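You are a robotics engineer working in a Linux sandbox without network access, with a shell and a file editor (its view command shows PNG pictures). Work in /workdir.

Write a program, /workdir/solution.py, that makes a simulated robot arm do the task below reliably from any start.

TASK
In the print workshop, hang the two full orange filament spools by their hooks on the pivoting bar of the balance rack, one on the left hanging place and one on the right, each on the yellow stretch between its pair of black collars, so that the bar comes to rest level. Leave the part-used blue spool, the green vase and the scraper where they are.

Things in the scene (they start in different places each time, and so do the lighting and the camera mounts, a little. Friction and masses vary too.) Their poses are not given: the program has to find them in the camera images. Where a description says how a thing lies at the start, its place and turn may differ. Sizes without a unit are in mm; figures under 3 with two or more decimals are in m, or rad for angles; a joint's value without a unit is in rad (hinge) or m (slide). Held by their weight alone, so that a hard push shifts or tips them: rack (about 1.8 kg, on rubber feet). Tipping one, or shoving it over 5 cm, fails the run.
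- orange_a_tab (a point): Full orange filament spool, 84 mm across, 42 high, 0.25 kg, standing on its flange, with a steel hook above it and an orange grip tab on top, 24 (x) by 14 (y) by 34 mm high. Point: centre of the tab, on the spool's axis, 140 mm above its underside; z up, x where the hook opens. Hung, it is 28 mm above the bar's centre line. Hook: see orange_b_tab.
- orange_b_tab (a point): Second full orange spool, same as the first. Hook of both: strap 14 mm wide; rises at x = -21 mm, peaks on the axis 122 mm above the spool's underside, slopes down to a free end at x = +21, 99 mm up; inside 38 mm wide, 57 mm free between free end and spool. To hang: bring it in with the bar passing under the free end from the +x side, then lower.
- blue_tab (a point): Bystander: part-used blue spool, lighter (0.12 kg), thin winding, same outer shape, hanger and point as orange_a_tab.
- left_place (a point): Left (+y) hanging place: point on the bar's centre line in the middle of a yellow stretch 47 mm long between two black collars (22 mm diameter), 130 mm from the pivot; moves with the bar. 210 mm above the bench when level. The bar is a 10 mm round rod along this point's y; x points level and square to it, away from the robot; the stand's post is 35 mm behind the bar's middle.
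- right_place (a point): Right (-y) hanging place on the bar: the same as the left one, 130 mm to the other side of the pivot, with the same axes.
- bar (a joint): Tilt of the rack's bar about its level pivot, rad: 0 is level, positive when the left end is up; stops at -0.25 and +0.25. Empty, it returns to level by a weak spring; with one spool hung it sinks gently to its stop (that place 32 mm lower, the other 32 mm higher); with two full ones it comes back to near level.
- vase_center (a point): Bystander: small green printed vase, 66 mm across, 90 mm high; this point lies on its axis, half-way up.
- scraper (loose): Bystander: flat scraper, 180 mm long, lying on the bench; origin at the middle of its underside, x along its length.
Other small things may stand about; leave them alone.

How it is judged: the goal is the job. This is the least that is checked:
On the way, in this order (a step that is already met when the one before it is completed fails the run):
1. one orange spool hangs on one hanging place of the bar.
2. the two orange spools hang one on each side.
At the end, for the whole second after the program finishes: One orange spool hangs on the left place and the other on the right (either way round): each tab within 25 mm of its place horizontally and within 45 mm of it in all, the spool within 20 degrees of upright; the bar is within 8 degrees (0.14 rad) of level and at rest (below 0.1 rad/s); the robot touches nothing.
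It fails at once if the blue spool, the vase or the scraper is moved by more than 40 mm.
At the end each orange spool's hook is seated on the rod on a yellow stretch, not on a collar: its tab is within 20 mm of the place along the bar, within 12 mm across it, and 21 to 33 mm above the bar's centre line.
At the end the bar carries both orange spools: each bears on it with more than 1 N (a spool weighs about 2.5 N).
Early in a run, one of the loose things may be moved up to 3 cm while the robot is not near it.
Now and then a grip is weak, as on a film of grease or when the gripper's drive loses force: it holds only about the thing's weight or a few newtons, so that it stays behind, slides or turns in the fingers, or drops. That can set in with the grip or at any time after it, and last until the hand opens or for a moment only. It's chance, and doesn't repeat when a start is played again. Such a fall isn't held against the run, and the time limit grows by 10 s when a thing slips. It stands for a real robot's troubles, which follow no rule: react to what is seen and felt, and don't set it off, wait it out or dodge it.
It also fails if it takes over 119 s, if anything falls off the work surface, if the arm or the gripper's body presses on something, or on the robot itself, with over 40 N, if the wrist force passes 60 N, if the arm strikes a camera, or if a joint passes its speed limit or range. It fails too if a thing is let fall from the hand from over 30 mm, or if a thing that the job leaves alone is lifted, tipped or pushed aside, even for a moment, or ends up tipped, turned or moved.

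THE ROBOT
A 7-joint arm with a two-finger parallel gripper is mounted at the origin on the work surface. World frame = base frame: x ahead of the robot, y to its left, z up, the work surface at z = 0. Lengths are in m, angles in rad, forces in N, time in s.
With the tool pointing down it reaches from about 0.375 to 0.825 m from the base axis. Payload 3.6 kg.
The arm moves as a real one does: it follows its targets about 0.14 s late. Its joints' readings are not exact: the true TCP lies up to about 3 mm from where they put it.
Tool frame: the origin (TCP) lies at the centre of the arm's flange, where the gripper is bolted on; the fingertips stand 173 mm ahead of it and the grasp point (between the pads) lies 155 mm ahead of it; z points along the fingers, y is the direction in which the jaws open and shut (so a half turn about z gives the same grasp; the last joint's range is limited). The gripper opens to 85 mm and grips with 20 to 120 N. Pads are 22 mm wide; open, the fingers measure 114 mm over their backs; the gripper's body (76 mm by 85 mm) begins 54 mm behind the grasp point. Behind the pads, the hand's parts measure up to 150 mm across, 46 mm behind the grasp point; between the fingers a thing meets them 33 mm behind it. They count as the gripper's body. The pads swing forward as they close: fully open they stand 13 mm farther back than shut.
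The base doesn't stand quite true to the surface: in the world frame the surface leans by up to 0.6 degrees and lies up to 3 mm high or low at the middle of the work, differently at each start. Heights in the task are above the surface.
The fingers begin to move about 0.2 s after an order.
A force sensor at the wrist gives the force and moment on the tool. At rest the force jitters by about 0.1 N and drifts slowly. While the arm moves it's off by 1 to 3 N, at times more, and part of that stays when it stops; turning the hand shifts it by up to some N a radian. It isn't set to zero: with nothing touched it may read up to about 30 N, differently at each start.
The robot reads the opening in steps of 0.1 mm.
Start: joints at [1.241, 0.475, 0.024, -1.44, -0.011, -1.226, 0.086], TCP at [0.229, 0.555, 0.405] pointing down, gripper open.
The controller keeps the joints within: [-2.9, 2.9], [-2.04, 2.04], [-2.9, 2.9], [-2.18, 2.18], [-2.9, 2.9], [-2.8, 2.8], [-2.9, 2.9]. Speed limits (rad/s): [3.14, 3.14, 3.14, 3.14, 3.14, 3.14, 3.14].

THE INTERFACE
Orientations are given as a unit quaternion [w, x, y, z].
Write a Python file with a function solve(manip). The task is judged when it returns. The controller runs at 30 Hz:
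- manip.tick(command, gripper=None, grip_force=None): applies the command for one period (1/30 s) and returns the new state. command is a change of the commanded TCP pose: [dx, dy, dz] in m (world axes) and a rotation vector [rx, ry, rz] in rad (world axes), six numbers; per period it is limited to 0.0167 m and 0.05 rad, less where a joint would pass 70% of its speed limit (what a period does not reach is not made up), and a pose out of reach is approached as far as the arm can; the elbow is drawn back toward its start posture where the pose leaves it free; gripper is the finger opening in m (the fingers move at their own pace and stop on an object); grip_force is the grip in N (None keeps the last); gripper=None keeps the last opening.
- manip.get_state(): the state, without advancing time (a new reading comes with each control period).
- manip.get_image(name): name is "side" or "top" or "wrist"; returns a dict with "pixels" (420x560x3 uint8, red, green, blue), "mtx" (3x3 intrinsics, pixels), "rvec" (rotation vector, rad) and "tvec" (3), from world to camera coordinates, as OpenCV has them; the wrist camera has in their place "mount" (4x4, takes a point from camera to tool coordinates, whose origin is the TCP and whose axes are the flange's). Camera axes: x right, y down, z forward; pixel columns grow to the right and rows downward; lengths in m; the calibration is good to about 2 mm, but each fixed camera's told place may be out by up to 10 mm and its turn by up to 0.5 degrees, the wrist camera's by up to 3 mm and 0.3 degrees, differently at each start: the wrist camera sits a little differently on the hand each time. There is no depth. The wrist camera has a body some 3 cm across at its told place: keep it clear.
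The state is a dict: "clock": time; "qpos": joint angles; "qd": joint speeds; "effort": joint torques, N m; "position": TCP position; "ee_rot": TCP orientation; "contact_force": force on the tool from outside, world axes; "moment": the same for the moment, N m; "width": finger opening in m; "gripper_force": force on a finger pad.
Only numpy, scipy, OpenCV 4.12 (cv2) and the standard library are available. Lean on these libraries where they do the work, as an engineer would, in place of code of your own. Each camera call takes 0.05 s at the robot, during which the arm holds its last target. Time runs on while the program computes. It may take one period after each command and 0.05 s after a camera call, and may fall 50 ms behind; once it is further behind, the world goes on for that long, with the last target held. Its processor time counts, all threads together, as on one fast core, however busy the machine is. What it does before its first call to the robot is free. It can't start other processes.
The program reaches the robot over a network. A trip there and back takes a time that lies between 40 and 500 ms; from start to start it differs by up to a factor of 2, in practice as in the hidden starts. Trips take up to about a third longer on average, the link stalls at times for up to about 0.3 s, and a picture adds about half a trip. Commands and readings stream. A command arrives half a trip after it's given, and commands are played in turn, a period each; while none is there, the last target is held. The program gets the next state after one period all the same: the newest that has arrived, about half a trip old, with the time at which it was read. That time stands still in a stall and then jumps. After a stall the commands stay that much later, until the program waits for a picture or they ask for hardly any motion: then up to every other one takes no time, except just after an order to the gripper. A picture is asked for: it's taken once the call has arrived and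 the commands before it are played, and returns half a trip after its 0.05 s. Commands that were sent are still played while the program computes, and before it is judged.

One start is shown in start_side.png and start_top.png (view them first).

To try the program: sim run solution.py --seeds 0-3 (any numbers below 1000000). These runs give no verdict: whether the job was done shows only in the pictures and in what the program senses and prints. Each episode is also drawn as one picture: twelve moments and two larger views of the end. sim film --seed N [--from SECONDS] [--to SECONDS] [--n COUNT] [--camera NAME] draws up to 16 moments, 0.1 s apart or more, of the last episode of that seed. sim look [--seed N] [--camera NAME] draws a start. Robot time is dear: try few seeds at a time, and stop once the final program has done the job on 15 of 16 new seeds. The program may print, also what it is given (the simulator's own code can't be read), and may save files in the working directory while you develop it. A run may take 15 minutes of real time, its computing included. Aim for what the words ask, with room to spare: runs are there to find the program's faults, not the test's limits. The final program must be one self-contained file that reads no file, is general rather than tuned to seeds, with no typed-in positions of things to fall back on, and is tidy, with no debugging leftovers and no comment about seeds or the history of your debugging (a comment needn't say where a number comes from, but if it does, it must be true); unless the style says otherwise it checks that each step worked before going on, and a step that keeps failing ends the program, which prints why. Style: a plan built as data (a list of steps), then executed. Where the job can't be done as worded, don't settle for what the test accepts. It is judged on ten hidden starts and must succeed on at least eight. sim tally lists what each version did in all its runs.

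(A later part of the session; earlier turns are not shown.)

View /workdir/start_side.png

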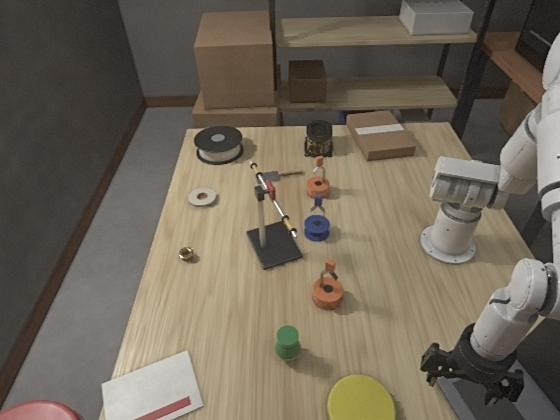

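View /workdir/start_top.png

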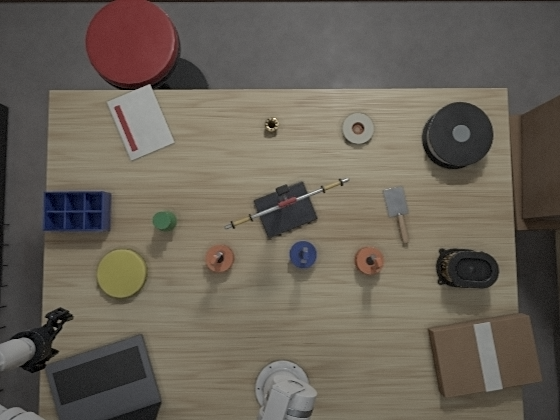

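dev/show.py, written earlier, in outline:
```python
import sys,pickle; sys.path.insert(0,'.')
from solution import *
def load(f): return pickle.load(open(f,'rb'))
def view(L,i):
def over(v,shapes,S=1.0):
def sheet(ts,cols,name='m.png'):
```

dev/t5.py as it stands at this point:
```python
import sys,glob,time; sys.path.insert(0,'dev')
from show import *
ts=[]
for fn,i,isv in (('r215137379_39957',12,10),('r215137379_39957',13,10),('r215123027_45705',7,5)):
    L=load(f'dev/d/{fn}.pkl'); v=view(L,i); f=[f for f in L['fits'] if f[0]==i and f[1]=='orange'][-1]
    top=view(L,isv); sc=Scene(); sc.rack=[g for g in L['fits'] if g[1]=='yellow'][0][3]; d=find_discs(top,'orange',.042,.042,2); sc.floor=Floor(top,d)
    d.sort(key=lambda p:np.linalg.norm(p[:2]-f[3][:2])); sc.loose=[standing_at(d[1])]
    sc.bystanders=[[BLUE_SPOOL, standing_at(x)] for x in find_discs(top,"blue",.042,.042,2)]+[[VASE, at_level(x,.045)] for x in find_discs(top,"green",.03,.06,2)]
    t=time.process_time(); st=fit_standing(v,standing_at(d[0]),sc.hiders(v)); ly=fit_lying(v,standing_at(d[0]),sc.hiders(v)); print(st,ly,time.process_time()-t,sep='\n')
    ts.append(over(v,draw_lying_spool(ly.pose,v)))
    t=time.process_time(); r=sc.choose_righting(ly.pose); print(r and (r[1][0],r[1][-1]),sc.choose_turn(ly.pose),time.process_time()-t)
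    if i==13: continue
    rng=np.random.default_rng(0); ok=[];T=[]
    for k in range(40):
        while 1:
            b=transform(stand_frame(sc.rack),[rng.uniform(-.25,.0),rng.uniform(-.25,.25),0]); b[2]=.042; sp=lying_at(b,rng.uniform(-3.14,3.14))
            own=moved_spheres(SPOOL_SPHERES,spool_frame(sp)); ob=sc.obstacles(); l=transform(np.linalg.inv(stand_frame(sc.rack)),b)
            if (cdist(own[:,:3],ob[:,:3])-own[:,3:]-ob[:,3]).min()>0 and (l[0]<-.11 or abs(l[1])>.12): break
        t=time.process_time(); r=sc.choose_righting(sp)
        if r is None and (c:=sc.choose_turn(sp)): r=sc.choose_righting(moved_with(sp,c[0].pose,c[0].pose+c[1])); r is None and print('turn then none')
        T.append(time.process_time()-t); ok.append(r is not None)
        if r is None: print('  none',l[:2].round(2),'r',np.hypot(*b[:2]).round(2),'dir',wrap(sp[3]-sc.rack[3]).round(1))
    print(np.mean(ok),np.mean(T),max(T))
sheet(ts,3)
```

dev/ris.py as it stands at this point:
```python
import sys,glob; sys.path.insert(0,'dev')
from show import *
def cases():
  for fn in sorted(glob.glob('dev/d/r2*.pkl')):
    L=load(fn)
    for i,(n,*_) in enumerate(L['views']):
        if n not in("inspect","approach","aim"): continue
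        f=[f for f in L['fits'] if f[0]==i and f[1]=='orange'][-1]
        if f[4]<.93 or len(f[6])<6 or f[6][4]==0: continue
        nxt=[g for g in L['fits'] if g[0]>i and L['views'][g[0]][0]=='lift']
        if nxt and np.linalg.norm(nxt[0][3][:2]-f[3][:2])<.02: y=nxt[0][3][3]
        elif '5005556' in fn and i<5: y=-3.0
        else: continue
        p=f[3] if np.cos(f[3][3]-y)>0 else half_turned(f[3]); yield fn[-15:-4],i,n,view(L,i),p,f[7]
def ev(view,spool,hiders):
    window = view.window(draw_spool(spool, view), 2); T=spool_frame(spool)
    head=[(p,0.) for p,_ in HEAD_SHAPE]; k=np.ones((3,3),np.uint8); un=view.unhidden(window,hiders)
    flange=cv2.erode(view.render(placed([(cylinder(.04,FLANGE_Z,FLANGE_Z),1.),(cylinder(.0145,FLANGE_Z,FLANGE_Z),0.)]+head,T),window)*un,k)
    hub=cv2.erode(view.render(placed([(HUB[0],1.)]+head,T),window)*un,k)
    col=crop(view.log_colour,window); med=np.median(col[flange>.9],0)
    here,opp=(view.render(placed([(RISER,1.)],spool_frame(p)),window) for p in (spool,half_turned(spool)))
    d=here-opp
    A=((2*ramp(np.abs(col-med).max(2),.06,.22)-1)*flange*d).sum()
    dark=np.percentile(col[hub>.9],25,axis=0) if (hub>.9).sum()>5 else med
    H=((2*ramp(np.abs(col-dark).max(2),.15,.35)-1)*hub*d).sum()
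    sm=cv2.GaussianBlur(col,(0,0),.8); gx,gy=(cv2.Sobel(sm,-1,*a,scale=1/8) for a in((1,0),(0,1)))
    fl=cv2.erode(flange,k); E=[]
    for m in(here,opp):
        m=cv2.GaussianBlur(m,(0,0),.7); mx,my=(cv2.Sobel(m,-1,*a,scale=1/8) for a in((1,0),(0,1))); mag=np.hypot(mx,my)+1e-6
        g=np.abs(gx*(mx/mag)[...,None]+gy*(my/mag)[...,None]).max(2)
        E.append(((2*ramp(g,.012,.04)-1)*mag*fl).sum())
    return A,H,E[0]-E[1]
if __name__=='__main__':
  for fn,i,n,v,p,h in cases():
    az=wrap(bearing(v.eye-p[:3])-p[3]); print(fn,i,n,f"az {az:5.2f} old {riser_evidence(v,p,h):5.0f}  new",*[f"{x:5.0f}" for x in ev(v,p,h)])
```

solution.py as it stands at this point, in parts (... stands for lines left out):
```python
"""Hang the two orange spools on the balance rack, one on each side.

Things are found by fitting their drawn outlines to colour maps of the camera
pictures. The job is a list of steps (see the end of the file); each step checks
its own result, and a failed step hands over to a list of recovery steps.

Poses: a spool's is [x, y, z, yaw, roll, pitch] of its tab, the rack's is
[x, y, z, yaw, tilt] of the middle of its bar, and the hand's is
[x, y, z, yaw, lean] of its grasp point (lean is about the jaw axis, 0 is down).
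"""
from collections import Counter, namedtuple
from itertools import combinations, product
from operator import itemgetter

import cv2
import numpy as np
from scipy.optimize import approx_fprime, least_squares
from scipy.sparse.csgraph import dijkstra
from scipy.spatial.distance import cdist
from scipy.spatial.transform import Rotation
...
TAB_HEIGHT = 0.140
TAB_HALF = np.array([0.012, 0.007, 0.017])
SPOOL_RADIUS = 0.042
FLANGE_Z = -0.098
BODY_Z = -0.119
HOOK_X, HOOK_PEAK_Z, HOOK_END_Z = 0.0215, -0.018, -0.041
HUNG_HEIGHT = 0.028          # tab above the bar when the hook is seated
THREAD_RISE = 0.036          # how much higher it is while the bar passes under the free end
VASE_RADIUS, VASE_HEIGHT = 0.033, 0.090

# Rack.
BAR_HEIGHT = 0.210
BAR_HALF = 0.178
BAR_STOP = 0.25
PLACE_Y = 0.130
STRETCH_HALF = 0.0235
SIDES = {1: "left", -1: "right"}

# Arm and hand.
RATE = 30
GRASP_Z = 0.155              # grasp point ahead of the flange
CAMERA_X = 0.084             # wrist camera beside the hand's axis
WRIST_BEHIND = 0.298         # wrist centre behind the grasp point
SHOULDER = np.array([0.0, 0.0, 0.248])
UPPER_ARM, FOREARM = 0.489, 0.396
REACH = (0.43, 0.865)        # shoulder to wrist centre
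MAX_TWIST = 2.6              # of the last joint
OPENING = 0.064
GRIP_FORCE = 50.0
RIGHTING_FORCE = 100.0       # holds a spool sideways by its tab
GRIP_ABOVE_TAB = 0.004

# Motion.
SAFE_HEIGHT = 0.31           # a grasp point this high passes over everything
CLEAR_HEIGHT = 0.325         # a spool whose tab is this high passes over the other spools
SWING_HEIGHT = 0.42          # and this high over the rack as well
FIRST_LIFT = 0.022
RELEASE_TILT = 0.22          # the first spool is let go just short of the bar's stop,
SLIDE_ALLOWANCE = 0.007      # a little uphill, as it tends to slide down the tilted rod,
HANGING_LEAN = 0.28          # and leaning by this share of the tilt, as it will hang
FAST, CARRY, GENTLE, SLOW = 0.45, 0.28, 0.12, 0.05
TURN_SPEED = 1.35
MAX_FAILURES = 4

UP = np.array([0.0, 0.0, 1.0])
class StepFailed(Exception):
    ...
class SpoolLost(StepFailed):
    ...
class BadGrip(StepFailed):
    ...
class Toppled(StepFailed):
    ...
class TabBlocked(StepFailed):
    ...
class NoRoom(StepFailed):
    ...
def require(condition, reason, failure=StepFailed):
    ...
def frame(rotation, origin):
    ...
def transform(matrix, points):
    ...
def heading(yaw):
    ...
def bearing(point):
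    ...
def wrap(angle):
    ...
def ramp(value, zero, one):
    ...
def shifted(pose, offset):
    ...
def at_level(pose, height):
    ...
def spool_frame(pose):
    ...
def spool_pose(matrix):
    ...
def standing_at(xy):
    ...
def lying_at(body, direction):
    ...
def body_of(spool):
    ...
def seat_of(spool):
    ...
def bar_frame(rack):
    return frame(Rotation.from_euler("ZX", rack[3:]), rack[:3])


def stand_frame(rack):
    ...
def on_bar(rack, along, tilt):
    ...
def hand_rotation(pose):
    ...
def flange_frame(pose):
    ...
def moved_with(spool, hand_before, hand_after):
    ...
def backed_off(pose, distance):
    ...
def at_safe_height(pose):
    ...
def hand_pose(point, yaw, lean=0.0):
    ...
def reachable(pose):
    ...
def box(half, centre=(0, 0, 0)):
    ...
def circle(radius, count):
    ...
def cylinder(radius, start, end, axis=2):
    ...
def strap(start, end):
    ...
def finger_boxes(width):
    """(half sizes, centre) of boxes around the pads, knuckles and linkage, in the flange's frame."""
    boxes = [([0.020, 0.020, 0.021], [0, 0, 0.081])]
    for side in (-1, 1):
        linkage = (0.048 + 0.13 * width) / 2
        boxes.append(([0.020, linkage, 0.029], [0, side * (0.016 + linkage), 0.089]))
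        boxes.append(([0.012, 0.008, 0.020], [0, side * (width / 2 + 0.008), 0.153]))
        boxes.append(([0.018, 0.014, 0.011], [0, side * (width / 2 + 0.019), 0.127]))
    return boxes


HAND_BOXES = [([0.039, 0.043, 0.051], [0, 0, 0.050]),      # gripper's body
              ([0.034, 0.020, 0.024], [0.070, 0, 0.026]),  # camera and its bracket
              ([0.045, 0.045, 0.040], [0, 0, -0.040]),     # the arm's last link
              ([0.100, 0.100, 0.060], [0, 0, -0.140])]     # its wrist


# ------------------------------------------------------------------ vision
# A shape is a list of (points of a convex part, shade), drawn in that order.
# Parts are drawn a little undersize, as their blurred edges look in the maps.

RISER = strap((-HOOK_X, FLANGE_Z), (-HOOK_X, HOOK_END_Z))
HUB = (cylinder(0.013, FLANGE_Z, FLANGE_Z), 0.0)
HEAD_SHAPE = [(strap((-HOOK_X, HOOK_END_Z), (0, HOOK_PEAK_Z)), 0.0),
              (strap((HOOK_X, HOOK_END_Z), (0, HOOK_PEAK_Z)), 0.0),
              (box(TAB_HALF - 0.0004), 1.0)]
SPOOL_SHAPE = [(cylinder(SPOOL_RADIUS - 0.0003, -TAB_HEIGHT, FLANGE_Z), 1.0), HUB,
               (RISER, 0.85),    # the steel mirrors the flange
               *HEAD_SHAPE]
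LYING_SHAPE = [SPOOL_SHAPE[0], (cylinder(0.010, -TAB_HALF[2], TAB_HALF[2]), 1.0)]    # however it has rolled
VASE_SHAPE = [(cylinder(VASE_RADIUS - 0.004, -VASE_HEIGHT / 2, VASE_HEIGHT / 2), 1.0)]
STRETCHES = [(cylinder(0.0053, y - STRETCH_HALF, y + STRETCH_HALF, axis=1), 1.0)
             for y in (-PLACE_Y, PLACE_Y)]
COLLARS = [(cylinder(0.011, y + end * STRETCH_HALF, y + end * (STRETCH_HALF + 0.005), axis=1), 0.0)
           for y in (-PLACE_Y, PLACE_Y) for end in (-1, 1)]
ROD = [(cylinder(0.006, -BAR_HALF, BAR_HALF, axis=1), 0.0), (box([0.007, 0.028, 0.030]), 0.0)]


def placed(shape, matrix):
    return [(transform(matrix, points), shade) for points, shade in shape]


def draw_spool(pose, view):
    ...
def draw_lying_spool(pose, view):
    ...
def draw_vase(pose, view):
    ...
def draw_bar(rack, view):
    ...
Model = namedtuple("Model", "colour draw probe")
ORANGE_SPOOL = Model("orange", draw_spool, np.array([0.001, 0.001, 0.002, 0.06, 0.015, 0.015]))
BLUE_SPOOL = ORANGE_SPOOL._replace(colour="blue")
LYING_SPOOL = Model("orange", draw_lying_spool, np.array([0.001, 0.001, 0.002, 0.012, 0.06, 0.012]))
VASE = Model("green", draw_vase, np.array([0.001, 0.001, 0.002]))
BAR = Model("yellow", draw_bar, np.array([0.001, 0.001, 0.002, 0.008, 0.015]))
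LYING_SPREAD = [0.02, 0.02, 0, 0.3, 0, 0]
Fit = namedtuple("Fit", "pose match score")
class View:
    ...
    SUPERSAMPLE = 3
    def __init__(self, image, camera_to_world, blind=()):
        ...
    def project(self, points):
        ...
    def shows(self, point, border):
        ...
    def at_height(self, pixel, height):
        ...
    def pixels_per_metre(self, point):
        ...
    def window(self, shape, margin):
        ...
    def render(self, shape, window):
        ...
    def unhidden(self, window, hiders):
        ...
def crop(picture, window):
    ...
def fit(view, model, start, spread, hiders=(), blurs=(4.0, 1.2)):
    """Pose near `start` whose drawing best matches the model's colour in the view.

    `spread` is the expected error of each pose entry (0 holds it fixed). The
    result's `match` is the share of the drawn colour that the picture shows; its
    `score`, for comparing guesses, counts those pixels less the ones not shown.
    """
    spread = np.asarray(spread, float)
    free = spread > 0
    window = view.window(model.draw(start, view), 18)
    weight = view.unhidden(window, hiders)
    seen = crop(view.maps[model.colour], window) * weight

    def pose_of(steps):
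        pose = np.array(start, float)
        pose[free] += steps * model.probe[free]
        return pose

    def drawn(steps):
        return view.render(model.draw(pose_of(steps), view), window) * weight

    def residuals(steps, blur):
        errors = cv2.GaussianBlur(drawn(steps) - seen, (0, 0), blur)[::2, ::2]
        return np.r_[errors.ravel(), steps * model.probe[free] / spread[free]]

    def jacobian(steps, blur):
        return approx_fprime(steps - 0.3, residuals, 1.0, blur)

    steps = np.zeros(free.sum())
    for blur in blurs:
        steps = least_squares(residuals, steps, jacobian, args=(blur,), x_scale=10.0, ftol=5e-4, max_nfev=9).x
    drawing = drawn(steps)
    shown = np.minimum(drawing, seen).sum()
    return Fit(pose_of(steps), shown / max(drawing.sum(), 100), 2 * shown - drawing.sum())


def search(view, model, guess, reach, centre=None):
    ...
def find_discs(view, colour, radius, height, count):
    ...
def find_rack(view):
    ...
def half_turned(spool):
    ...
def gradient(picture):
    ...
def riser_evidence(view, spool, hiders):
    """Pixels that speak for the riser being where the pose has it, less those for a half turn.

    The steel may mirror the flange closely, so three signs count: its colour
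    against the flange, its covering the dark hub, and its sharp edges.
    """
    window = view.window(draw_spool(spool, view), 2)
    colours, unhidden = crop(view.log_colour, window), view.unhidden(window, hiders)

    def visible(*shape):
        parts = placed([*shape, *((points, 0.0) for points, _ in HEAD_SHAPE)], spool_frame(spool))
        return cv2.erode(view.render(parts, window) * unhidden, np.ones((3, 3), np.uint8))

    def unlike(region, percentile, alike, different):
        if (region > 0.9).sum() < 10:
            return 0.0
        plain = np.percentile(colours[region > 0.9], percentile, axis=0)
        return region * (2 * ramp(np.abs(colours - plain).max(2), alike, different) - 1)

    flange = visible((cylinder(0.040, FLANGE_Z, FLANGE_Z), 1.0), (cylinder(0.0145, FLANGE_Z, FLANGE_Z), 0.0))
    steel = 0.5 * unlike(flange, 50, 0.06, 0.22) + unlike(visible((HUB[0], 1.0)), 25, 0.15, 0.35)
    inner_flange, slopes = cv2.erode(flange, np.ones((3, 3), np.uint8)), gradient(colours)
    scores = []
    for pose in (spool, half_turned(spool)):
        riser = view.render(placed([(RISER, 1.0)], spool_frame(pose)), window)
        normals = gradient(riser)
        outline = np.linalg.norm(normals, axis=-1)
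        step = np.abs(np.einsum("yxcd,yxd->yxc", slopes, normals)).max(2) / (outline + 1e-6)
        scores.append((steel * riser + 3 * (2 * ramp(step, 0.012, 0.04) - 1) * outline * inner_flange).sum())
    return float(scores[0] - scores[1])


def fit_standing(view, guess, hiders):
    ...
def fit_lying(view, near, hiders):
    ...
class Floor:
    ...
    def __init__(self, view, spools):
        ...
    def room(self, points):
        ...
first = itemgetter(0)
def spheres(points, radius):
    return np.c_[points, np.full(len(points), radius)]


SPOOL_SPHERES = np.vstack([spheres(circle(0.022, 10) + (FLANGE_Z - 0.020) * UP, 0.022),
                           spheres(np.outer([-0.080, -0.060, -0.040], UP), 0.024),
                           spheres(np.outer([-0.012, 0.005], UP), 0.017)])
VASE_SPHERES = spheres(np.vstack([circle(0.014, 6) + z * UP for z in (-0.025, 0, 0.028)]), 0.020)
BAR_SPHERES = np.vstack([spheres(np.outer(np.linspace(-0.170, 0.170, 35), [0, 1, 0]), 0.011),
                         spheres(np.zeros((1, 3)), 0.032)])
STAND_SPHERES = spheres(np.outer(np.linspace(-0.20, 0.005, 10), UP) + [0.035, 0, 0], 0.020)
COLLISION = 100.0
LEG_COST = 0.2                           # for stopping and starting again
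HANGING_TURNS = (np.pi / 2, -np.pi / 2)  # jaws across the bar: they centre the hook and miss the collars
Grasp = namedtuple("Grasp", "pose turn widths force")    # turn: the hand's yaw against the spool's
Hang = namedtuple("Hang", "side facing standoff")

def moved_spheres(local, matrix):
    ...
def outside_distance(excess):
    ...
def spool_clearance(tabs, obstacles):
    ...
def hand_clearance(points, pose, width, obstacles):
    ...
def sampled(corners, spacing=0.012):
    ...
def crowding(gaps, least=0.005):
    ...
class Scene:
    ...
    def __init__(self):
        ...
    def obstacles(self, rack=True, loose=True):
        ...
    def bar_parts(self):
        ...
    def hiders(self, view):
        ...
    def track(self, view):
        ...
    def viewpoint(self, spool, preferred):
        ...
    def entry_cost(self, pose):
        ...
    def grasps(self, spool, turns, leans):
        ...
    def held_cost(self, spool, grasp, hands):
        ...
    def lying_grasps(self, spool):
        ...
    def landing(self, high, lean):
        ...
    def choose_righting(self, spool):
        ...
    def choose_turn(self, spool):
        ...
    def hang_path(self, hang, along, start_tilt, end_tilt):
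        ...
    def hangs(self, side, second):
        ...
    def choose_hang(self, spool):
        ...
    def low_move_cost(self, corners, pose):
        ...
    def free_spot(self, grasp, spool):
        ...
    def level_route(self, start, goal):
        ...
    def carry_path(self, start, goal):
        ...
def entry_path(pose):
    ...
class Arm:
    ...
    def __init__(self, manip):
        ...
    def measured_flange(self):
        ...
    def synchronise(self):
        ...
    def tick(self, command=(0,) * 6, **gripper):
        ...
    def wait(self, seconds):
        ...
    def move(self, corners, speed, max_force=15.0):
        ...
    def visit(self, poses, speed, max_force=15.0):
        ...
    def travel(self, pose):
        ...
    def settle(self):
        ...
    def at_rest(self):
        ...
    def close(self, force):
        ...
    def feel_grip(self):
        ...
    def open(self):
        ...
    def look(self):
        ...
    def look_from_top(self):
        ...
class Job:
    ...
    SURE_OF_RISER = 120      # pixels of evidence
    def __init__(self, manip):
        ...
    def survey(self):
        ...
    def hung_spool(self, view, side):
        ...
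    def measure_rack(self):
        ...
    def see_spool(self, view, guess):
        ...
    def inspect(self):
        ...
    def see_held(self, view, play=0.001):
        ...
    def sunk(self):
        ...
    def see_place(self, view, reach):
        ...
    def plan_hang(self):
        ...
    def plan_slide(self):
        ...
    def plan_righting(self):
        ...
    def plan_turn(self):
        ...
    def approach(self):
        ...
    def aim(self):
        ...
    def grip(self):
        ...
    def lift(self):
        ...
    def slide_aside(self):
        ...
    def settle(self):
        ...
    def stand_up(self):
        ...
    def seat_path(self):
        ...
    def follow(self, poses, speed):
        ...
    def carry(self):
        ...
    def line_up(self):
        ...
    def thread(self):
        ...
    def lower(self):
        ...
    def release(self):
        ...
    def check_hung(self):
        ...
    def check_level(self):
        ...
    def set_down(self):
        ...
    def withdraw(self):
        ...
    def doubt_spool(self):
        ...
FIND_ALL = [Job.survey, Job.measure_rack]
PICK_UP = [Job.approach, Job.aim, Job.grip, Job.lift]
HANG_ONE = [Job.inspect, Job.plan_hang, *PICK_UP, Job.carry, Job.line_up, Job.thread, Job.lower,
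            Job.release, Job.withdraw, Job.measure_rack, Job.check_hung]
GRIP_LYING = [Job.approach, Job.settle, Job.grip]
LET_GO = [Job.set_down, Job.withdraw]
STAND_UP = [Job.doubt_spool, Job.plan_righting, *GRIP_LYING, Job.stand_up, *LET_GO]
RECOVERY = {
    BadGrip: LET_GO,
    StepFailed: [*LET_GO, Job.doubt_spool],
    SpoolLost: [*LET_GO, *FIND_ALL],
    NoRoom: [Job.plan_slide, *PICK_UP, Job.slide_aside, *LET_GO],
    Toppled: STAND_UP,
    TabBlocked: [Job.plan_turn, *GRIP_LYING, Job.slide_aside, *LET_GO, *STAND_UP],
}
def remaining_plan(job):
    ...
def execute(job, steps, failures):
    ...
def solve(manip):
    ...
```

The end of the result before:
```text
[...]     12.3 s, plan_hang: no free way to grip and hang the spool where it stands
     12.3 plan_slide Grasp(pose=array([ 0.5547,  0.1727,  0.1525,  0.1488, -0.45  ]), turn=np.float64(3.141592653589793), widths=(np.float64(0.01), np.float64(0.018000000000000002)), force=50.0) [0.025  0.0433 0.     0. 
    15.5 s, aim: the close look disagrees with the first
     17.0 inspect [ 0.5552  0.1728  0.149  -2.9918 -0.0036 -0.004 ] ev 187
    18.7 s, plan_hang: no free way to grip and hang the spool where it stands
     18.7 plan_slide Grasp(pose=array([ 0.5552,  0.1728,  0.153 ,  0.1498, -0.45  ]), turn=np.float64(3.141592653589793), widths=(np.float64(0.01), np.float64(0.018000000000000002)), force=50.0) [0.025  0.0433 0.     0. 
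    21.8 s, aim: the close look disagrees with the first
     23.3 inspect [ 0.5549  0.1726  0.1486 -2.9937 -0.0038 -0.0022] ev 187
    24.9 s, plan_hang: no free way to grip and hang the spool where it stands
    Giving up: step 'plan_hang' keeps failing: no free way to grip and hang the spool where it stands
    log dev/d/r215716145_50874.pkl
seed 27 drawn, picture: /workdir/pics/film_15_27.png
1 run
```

```bash
cd /workdir; sim film --seed 5 --from 27 --to 57 --n 16 --camera side; python3 dev/show.py dev/d/r215716145_50874.pkl 1.5 2 3 4 5
```

View /workdir/m.png

```text
picture: /workdir/pics/part_1_5.png
2 inspect green [0.5184 0.401  0.045 ] 0.77 2579.9
2 inspect orange [ 0.5532  0.1719  0.1451  0.1399  0.0035 -0.0061] 0.98 4365.1
3 aim orange [ 0.5561  0.1737  0.146  -3.0025 -0.0048 -0.0213] 0.93 10339.3
4 inspect green [0.5175 0.4017 0.045 ] 0.76 2547.5
4 inspect orange [0.5547 0.1727 0.1485 0.1488 0.0043 0.0031] 0.98 4391.7
5 aim orange [ 0.557   0.1739  0.147  -2.9997 -0.0045 -0.0259] 0.92 9998.9
```

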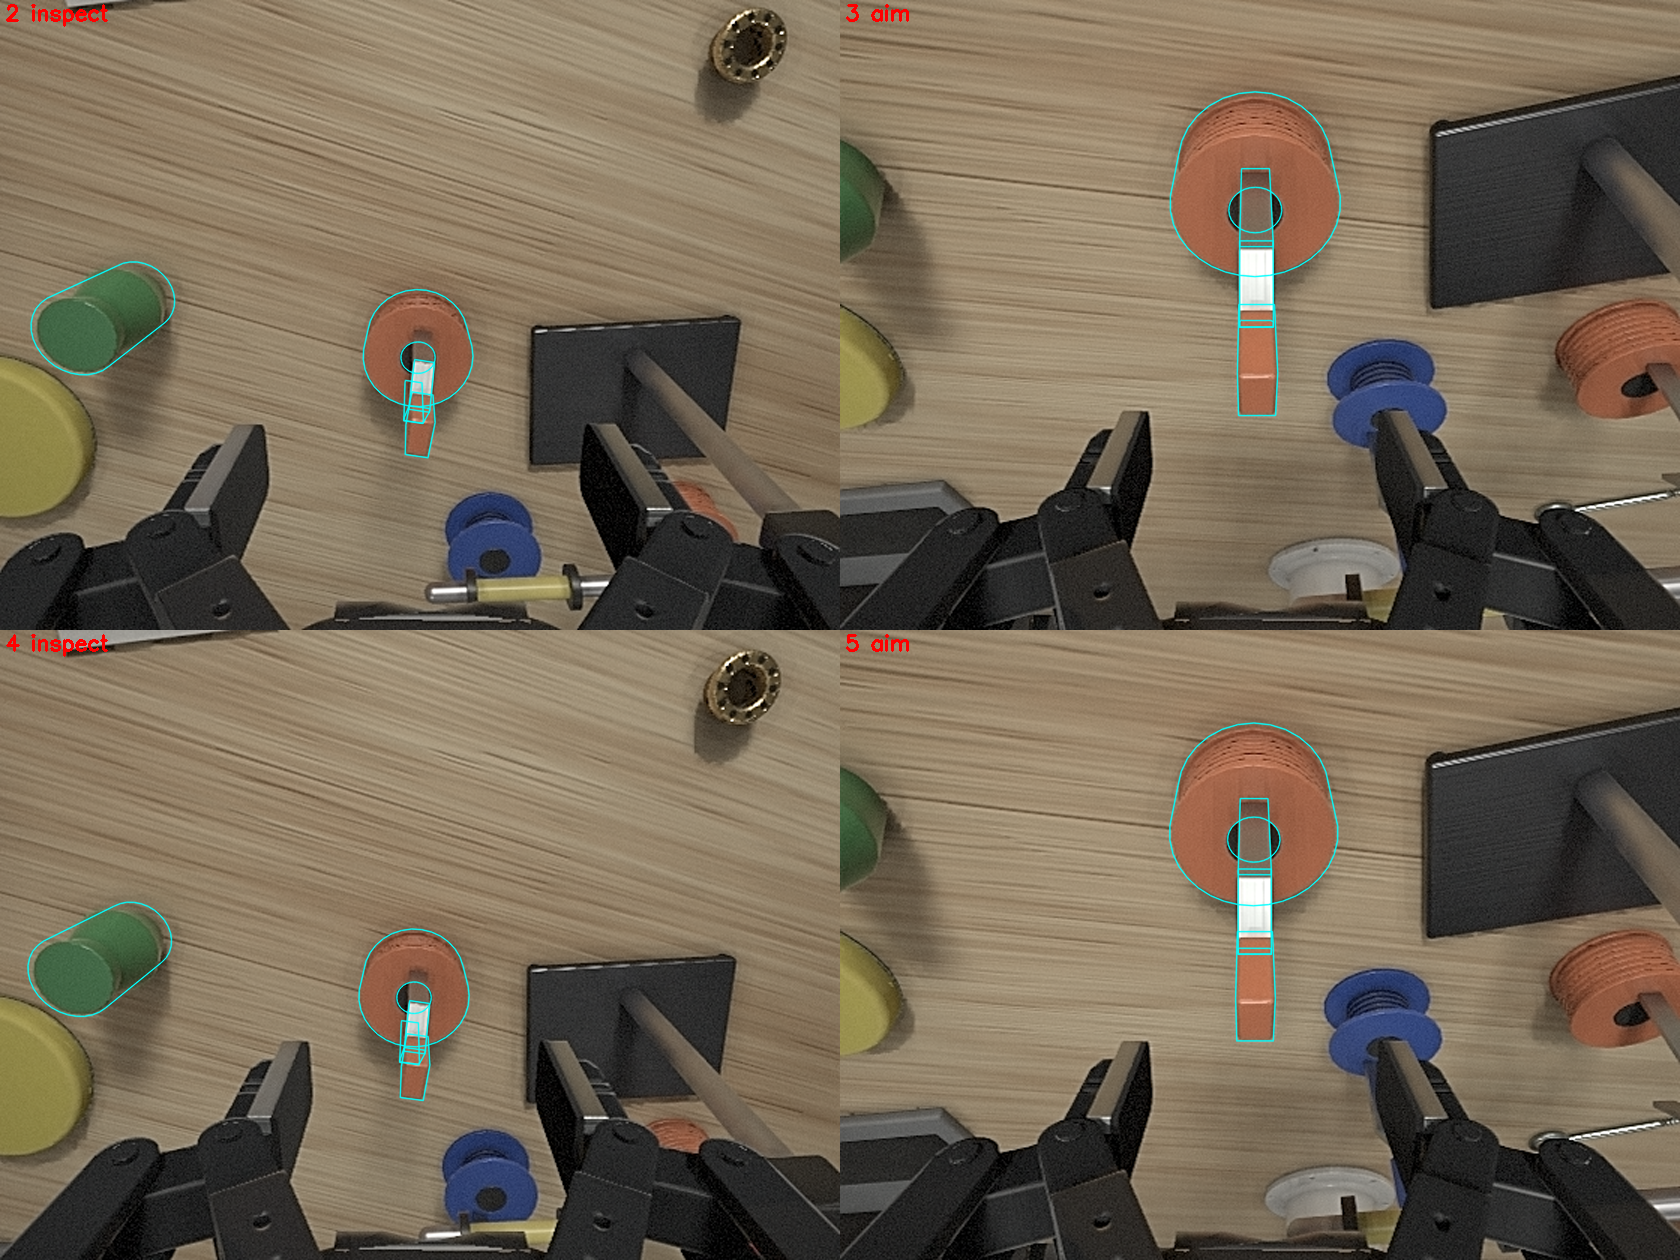

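View /workdir/pics/part_1_5.png

```bash
cd /workdir; python3 - <<'E'
exec(open('dev/ed.py').read())
between("    def unlike(region","    scores = []",'''    def unlike(region, alike, different):
        """From -1 to 1: how much each pixel differs from the part of its region that no riser covers."""
        uncovered = (region > 0.9) & (cv2.dilate(sum(risers), np.ones((3, 3), np.uint8)) == 0)
        if uncovered.sum() < 10:
            return 0.0
        contrast = np.abs(colours - np.median(colours[uncovered], axis=0)).max(2)
        return region * (2 * ramp(contrast, alike, different) - 1)

    flange = visible((cylinder(0.040, FLANGE_Z, FLANGE_Z), 1.0), (cylinder(0.0145, FLANGE_Z, FLANGE_Z), 0.0))
    steel = 0.5 * np.maximum(unlike(flange, 0.06, 0.22), -0.5) + unlike(visible((HUB[0], 1.0)), 0.15, 0.35)
    inner_flange, slopes = cv2.erode(flange, np.ones((3, 3), np.uint8)), gradient(colours)
''')
rep("""    for pose in (spool, half_turned(spool)):
        riser = view.render(placed([(RISER, 1.0)], spool_frame(pose)), window)
""","    for riser in risers:\n")
rep("view.unhidden(window, hiders)\n\n    def visible","view.unhidden(window, hiders)\n    risers = [view.render(placed([(RISER, 1.0)], spool_frame(pose)), window) for pose in (spool, half_turned(spool))]\n\n    def visible")
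rep("VASE_RADIUS - 0.004","VASE_RADIUS - 0.007")
save()
E
sed -i "s/elif '5005556' in fn and i<5: y=-3.0/elif '5005556' in fn or '5716145' in fn: y=-3.0/; s/f\[4\]<.93/f[4]<.91/" dev/ris.py
python3 dev/ris.py | sed 's/az  */az /' | sort -n -k7 | cut -c1-60 | awk 'NR<12{print} END{print NR}'
python3 - <<'E'
import sys,glob; sys.path.insert(0,'dev')
from show import *
ts=[]
for fn in ('r215669000_28150','r215684603_41231','r215666835_47277','r215053749_51505'):
    L=load(f'dev/d/{fn}.pkl'); rack=[f for f in L['fits'] if f[1]=='yellow'][0][3]; Ti=np.linalg.inv(stand_frame(rack))
    for i,(n,*_) in enumerate(L['views']):
        if n in('line_up','thread'):
            fo,fy=[f for f in L['fits'] if f[0]==i][-2:]; v=view(L,i)
            print(fn,n,'tilt',fy[3][4].round(2),'cam',transform(Ti,v.eye)[1].round(2),'rack',(1000*transform(Ti,fy[3][:3])).round(1),'seat',(1000*transform(Ti,seat_of(fo[3]))).round(1),round(fy[4],2))
            if abs(fy[3][4])>.1 and len(ts)<6:
                c=(v.project(on_bar(fy[3],.13*np.sign(fy[3][4]),fy[3][4]))*4).astype(int); ts.append(over(v,draw_bar(fy[3],v),4)[c[1]-350:c[1]+350,c[0]-140:c[0]+140])
    S=L['states']
    for k in range(1,len(S)):
        if S[k][0]=='withdraw' and S[k-1][0]=='release':
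            s=S[k-1][1]; T=frame(Rotation.from_quat(s['ee_rot'],scalar_first=True),s['position']); print('  release seat',(1000*transform(Ti@T,[0,0,.187])).round(1),'force before',(np.array(S[k-16][1]['contact_force'])-s['contact_force']).round(1))
sheet(ts,6)
E
```

View /workdir/m.png

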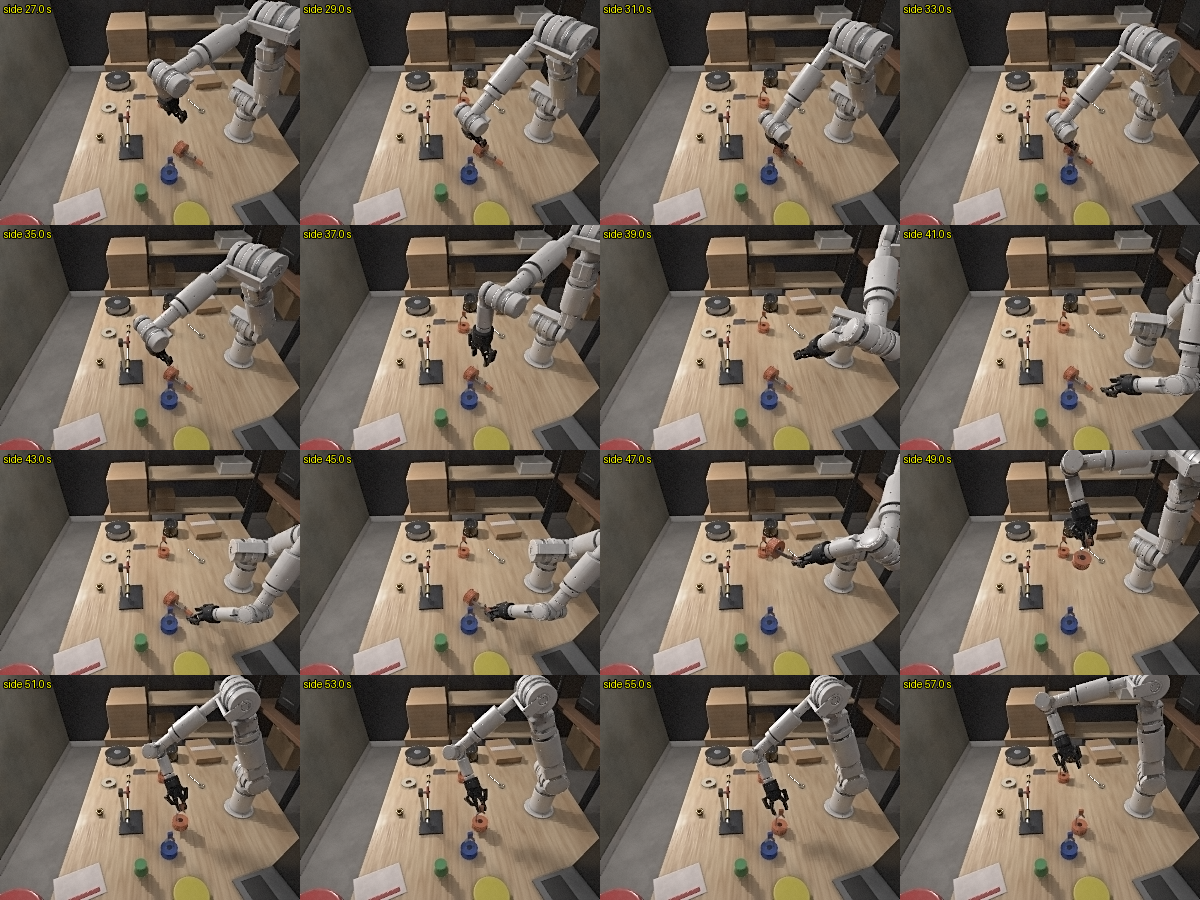

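```text
05556_49800 9 inspect az -2.57 old    89  new   -30    42   
05556_49800 12 inspect az -2.54 old    93  new   -23    38  
05556_49800 6 inspect az -2.56 old    95  new   -27    41   
05556_49800 3 inspect az -2.55 old   109  new   -20    33   
05556_49800 13 inspect az 2.78 old   114  new   -45    87   
05556_49800 7 inspect az 2.78 old   118  new   -41    87    
05556_49800 10 inspect az 2.81 old   130  new   -26    91   
27687_56179 8 inspect az -0.07 old   135  new    71    75   
52926_52873 9 inspect az -2.70 old   162  new    26    59   
05556_49800 2 inspect az -2.96 old   163  new    43   112   
16145_50874 2 inspect az -2.96 old   165  new    43   111   
89
r215669000_28150 line_up tilt 0.0 cam 0.04 rack [ 5.7 -1.2 -0. ] seat [-98.7 123.7  33.6] 0.85
r215669000_28150 thread tilt 0.0 cam 0.04 rack [ 4.7 -2.3 -0. ] seat [  6.6 122.7  36.5] 0.96
r215669000_28150 line_up tilt -0.25 cam -0.04 rack [-2.6 -4.8  0.5] seat [ -98.2 -124.4   68.4] 0.96
r215669000_28150 thread tilt -0.25 cam -0.05 rack [-3.1 -7.8  0.5] seat [  -1.7 -137.    68.8] 0.96
  release seat [  2.9 116.6 -25.6] force before [-0.3  0.8 -1.7]
  release seat [  -1.4 -145.2    0. ] force before [-0.5  0.8 -0.3]
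r215684603_41231 line_up tilt 0.0 cam 0.04 rack [-0.  -2.6 -0.2] seat [-99.5 122.2  35.8] 0.94
r215684603_41231 thread tilt 0.0 cam 0.04 rack [-1.1 -2.7 -0.2] seat [  0.8 120.9  34.6] 0.93
r215684603_41231 line_up tilt -0.25 cam -0.21 rack [-5.3 -9.5  0.1] seat [ -99.2 -129.1   65.9] 0.92
r215684603_41231 thread tilt -0.25 cam -0.22 rack [-3.8 -9.1  0.1] seat [  -5.1 -138.9   69.5] 0.92
  release seat [ -1.7 117.5 -26.9] force before [ 1.   0.5 -2. ]
  release seat [  -4.1 -143.5    1.2] force before [0.7 0.7 0.1]
r215666835_47277 line_up tilt -0.0 cam -0.21 rack [-2.3 -0.8 -0.1] seat [ -99.1 -122.7   34.2] 0.94
r215666835_47277 thread tilt -0.0 cam -0.21 rack [-1.3 -1.8 -0.1] seat [  -1.9 -123.3   35.5] 0.98
r215666835_47277 line_up tilt 0.25 cam 0.21 rack [ 2.8  5.2 -0.1] seat [-98.9 126.9  67.9] 0.94
r215666835_47277 thread tilt 0.25 cam 0.21 rack [ 2.6  2.4 -0.1] seat [  4.2 130.1  68. ] 0.95
  release seat [  -1.9 -122.1  -25.6] force before [-0.1 -0.7 -1.6]
  release seat [  2.4 131.6  -0.8] force before [-1.4 -0.5  0.1]
r215053749_51505 line_up tilt 0.0 cam -0.04 rack [-4.   1.3  0. ] seat [-100.6 -124.3   36.1] 0.88
r215053749_51505 thread tilt 0.0 cam -0.04 rack [-2.5  1.3  0. ] seat [  -2.9 -120.9   35.8] 0.92
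r215053749_51505 line_up tilt 0.25 cam 0.21 rack [-2.2  7.  -0.2] seat [-98.2 127.   67.5] 0.92
r215053749_51505 thread tilt 0.25 cam 0.22 rack [-1.1  5.  -0.2] seat [ -1.5 134.8  75.9] 0.88
  release seat [  -2.9 -119.2  -26.8] force before [ 1.1 -0.7 -1.5]
  release seat [ -1.3 134.7  -6.7] force before [ 1.2 -1.4  0.6]
```

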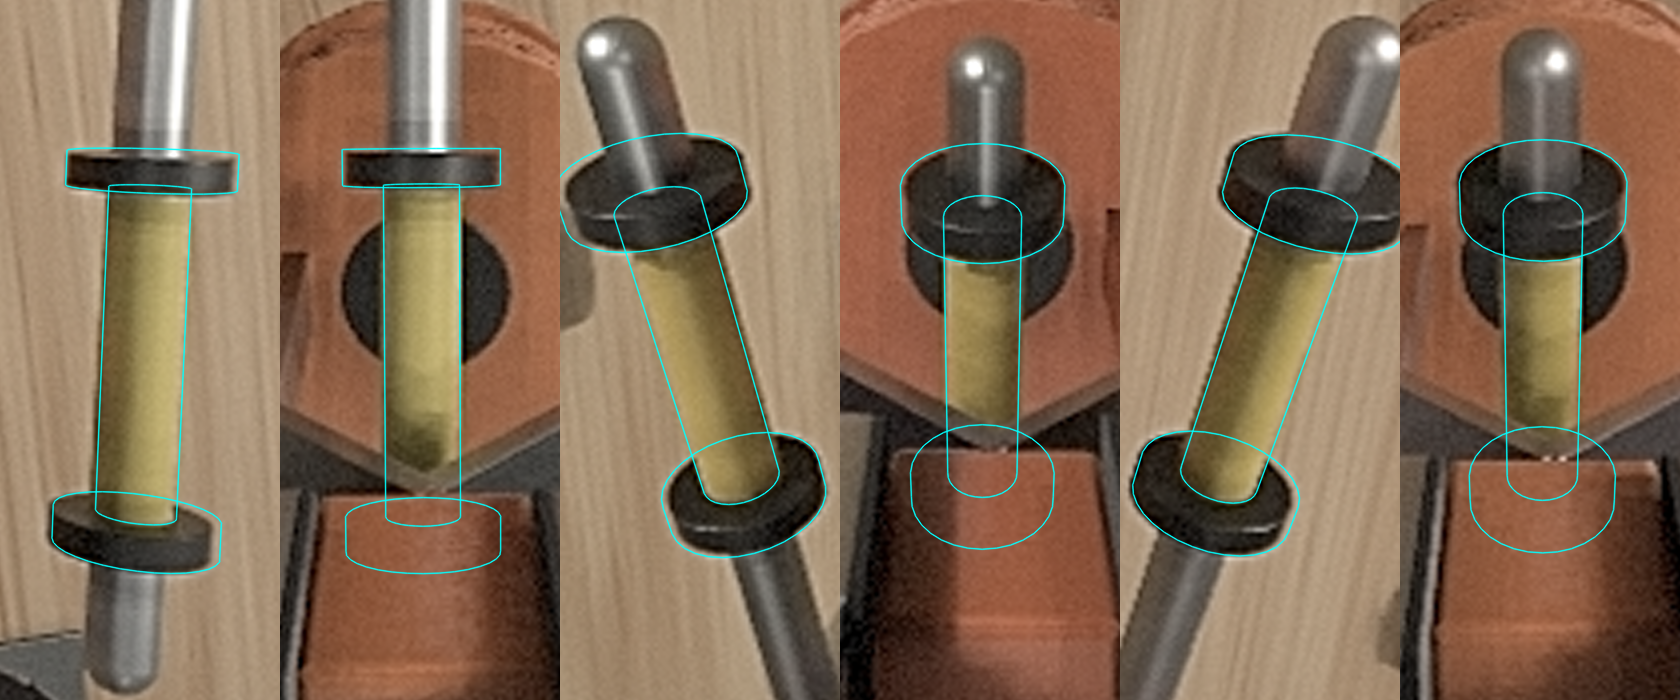

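```bash
cd /workdir; python3 - <<'E'
import sys,glob; sys.path.insert(0,'dev')
from show import *
A=[];B=[]
for fn in sorted(glob.glob('dev/d/r2*.pkl'))[1:]:
    L=load(fn); ys=[f for f in L['fits'] if f[1]=='yellow']; rack=ys[0][3]; Ti=np.linalg.inv(stand_frame(rack))
    for f in ys:
        if abs(abs(f[3][4])-.25)<1e-6:
            n=L['views'][f[0]][0]; v=view(L,f[0]); st=np.r_[f[3][:2],rack[2:4],f[3][4]]
            g=fit(v,BAR,st,[.05,.05,0,0,0],f[7]); d=transform(Ti,g.pose[:3])[1]/np.sin(f[3][4])*1000
            (A if n=='measure_rack' else B).append(round(d,1))
print(np.array(A),np.median(A),np.array(B),np.median(B))
L=load('dev/d/r215669000_28150.pkl'); ts=[]
for i in [i for i,v in enumerate(L['views']) if v[0]=='measure_rack'][-3:]:
    v=view(L,i); rack=[f for f in L['fits'] if f[1]=='yellow' and f[0]==i][0][3]
    sh=[(transform(stand_frame(rack),cylinder(.004,-.01,.022,0)+[0,0,d]),0) for d in (.01,.02,.03)]
    c=(v.project(rack[:3])*5).astype(int); ts.append(over(v,sh,5)[c[1]-280:c[1]+280,c[0]-280:c[0]+280])
sheet(ts,3)
E
```

View /workdir/m.png

```text
[12.2  7.  13.2  8.1 18.3 14.  10.3  4.3 19.1] 12.2 [26.3 23.4 21.9 37.4 24.3 21.6 26.2 23.7 15.6 10.3 28.4 20.6 21.1  9.7 20.3 31.9 38.2 36.6] 23.549999999999997
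```

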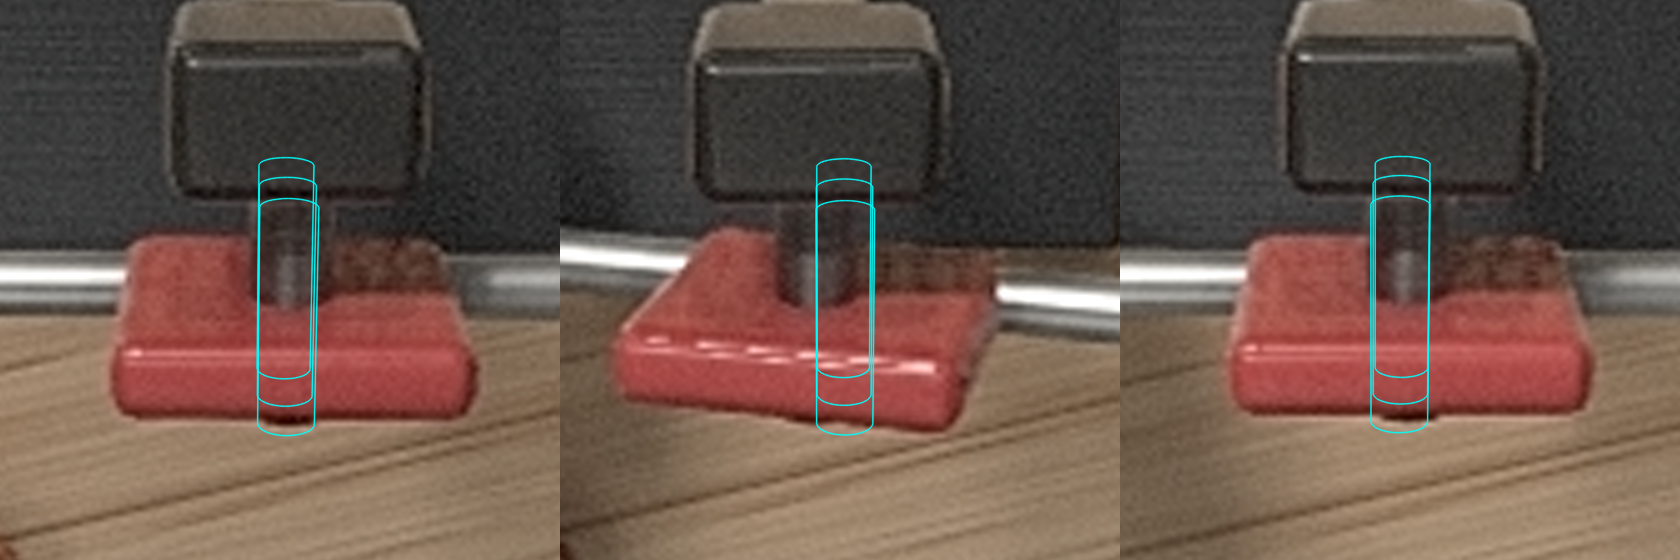

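```bash
cd /workdir; python3 - <<'E'
exec(open('dev/ed.py').read())
rep("BAR_STOP = 0.25\n","BAR_STOP = 0.25\nPIVOT_RISE = 0.020           # the pivot above the bar's centre line\n")
rep("""    return frame(Rotation.from_euler("ZX", rack[3:]), rack[:3])""","""    rotation = Rotation.from_euler("ZX", rack[3:])
    return frame(rotation, rack[:3] + PIVOT_RISE * (UP - rotation.apply(UP)))""")
rep("of the middle of its bar, and","of the middle of its bar when level, and")
rep("spheres(np.zeros((1, 3)), 0.032)","spheres(box([0, 0.015, 0.012], [0, 0, 0.014])[:4], 0.020)")
rep("np.linspace(-0.20, 0.005, 10)","np.linspace(-0.20, 0.025, 12)")
rep("box([0.007, 0.028, 0.030])","box([0.007, 0.028, 0.026], [0, 0, 0.014])")
rep("SLIDE_ALLOWANCE = 0.007","SLIDE_ALLOWANCE = 0.003")
save()
E
python3 dev/mk.py; sim run dev/run.py --seeds 27,15,18,13 | cut -c1-150 | grep -vE " (aim|grip|lift|line_up) "
```

```text
seed 27: ran (63.96 s, 1.57 s of it while the program computed)
  peaks (forces smoothed over 0.04 s; joint_speed as a share of its limit): {'wrist_N': 5.95, 'joint_speed': 0.4}
  printed:
      0.0 measure_rack rack [ 0.5573 -0.0148  0.2104  0.3628 -0.    ] 
      4.1 inspect [ 0.5532  0.1719  0.1451 -3.0017 -0.0035  0.0061] ev 165
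      6.2 plan_slide Grasp(pose=array([ 0.5532,  0.1719,  0.1491,  0.1399, -0.45  ]), turn=np.float64(3.141592653589793), widths=(np.float64(0.01), np
     17.0 plan_hang Hang(side=1, facing=3.141592653589793, standoff=0.1) turn -1.57
     27.0 thread inhand [  0.8   2.  159.9] ypr [-2.777  0.009 -0.004]
     33.5 measure_rack rack [ 0.5559 -0.0135  0.2103  0.3643 -0.25  ] 1:[  0.6 126.5  -0.9] rp[-0.05  0.02]
     36.3 inspect [ 0.4452 -0.1092  0.1409 -2.9454 -0.0011  0.0034] ev 213
     38.3 plan_hang Hang(side=-1, facing=0.0, standoff=0.1) turn 1.57
     51.3 thread inhand [ -0.1   1.7 159.5] ypr [ 0.373 -0.007  0.008]
     57.7 measure_rack rack [ 0.5559 -0.0163  0.21    0.3611  0.0134] 1:[  1.  125.9   0.1] rp[0.02 0.01] -1:[  -0.2 -126.    -0.1] rp[0.02 0.  ]
    Both spools hang; the bar rests 1.0 degrees off level.
    log dev/d/r215854420_49036.pkl
seed 15: ran (57.68 s, 2.08 s of it while the program computed)
  peaks (forces smoothed over 0.04 s; joint_speed as a share of its limit): {'wrist_N': 5.64, 'joint_speed': 0.34}
  printed:
      0.0 measure_rack rack [0.6342 0.1547 0.2097 0.2703 0.0001] 
      4.2 inspect [ 0.5359 -0.0828  0.1432  0.4188  0.0176  0.0076] ev 297
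      6.7 plan_hang Hang(side=-1, facing=0.0, standoff=0.1) turn -1.57
     17.4 thread inhand [ -1.2  -3.  161.5] ypr [0.277 0.017 0.007]
     24.3 measure_rack rack [0.6336 0.1535 0.2109 0.2686 0.25  ] -1:[   1.5 -143.1    3.3] rp[0.09 0.01]
     27.4 inspect [ 0.5444 -0.2217  0.1408 -0.5994  0.011   0.0138] ev 247
     30.4 plan_hang Hang(side=1, facing=0.0, standoff=0.07) turn 1.57
     44.2 thread inhand [  0.5  -1.7 159.6] ypr [ 0.285 -0.01   0.006]
     50.9 measure_rack rack [0.6329 0.1541 0.2094 0.2674 0.03  ] 1:[  0.2 137.1  -0.2] rp[0.01 0.01] -1:[  -0.1 -145.5    0.5] rp[0.02 0.01]
    Both spools hang; the bar rests 0.9 degrees off level.
    log dev/d/r215854507_19826.pkl
seed 18: ran (54.24 s, 1.74 s of it while the program computed)
  peaks (forces smoothed over 0.04 s; joint_speed as a share of its limit): {'wrist_N': 6.56, 'joint_speed': 0.43}
  printed:
      0.0 measure_rack rack [ 0.5429 -0.0547  0.2145 -0.0764  0.    ] 
      4.6 inspect [ 0.5573  0.212   0.1443  2.2922 -0.0088  0.0031] ev 130
      7.1 plan_hang Hang(side=1, facing=0.0, standoff=0.1) turn -1.57
     18.4 thread inhand [ -0.1   0.1 160.7] ypr [-0.053 -0.002  0.006]
     25.0 measure_rack rack [ 0.543  -0.0538  0.2135 -0.0762 -0.25  ] 1:[ -0.3 127.8  -0.6] rp[-0.06 -0.  ]
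     28.0 inspect [ 0.3947 -0.3217  0.1426 -2.1061  0.0025  0.0034] ev 247
     30.6 plan_hang Hang(side=-1, facing=0.0, standoff=0.1) turn 1.57
     41.3 thread inhand [ -0.3   0.2 160.3] ypr [-0.056 -0.003  0.002]
     48.0 measure_rack rack [ 0.5427 -0.0547  0.2127 -0.0772  0.0128] 1:[ -0.  127.3   0. ] rp[ 0.01 -0.  ] -1:[   0.3 -129.9   -0. ] rp[0.01 0.01]
    Both spools hang; the bar rests 1.2 degrees off level.
    log dev/d/r215849102_50985.pkl
seed 13: ran (58.63 s, 3.27 s of it while the program computed)
  peaks (forces smoothed over 0.04 s; joint_speed as a share of its limit): {'wrist_N': 10.52, 'joint_speed': 0.4}
  printed:
      0.0 measure_rack rack [0.6092 0.0489 0.2106 0.0793 0.0001] 
      4.3 inspect [0.4729 0.0699 0.1395 0.3122 0.0086 0.0045] ev 227
      6.4 plan_hang Hang(side=-1, facing=0.0, standoff=0.1) turn -1.57
     18.6 thread inhand [  0.7   1.6 157.4] ypr [0.065 0.013 0.   ]
     25.5 measure_rack rack [0.6068 0.0473 0.2105 0.0561 0.25  ] -1:[  -4.9 -127.8   -0.6] rp[ 0.03 -0.05]
     28.8 inspect [ 0.4879 -0.1653  0.1411 -0.0776 -0.004   0.0037] ev 239
     31.1 plan_hang Hang(side=1, facing=0.0, standoff=0.07) turn -1.57
     43.6 thread inhand [ -0.4   1.7 159.8] ypr [ 0.09   0.004 -0.002]
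     50.1 measure_rack rack [0.6086 0.0488 0.2094 0.074  0.0371] 1:[  0.7 127.8   0.1] rp[0.01 0.  ] -1:[   0.6 -128.2   -0.1] rp[ 0.03 -0.01]
    Both spools hang; the bar rests 1.0 degrees off level.
    log dev/d/r215851361_17939.pkl
seed 13 drawn, picture: /workdir/pics/film_19_13.png
seed 15 drawn, picture: /workdir/pics/film_19_15.png
seed 18 drawn, picture: /workdir/pics/film_19_18.png
seed 27 drawn, picture: /workdir/pics/film_19_27.png
4 run
```

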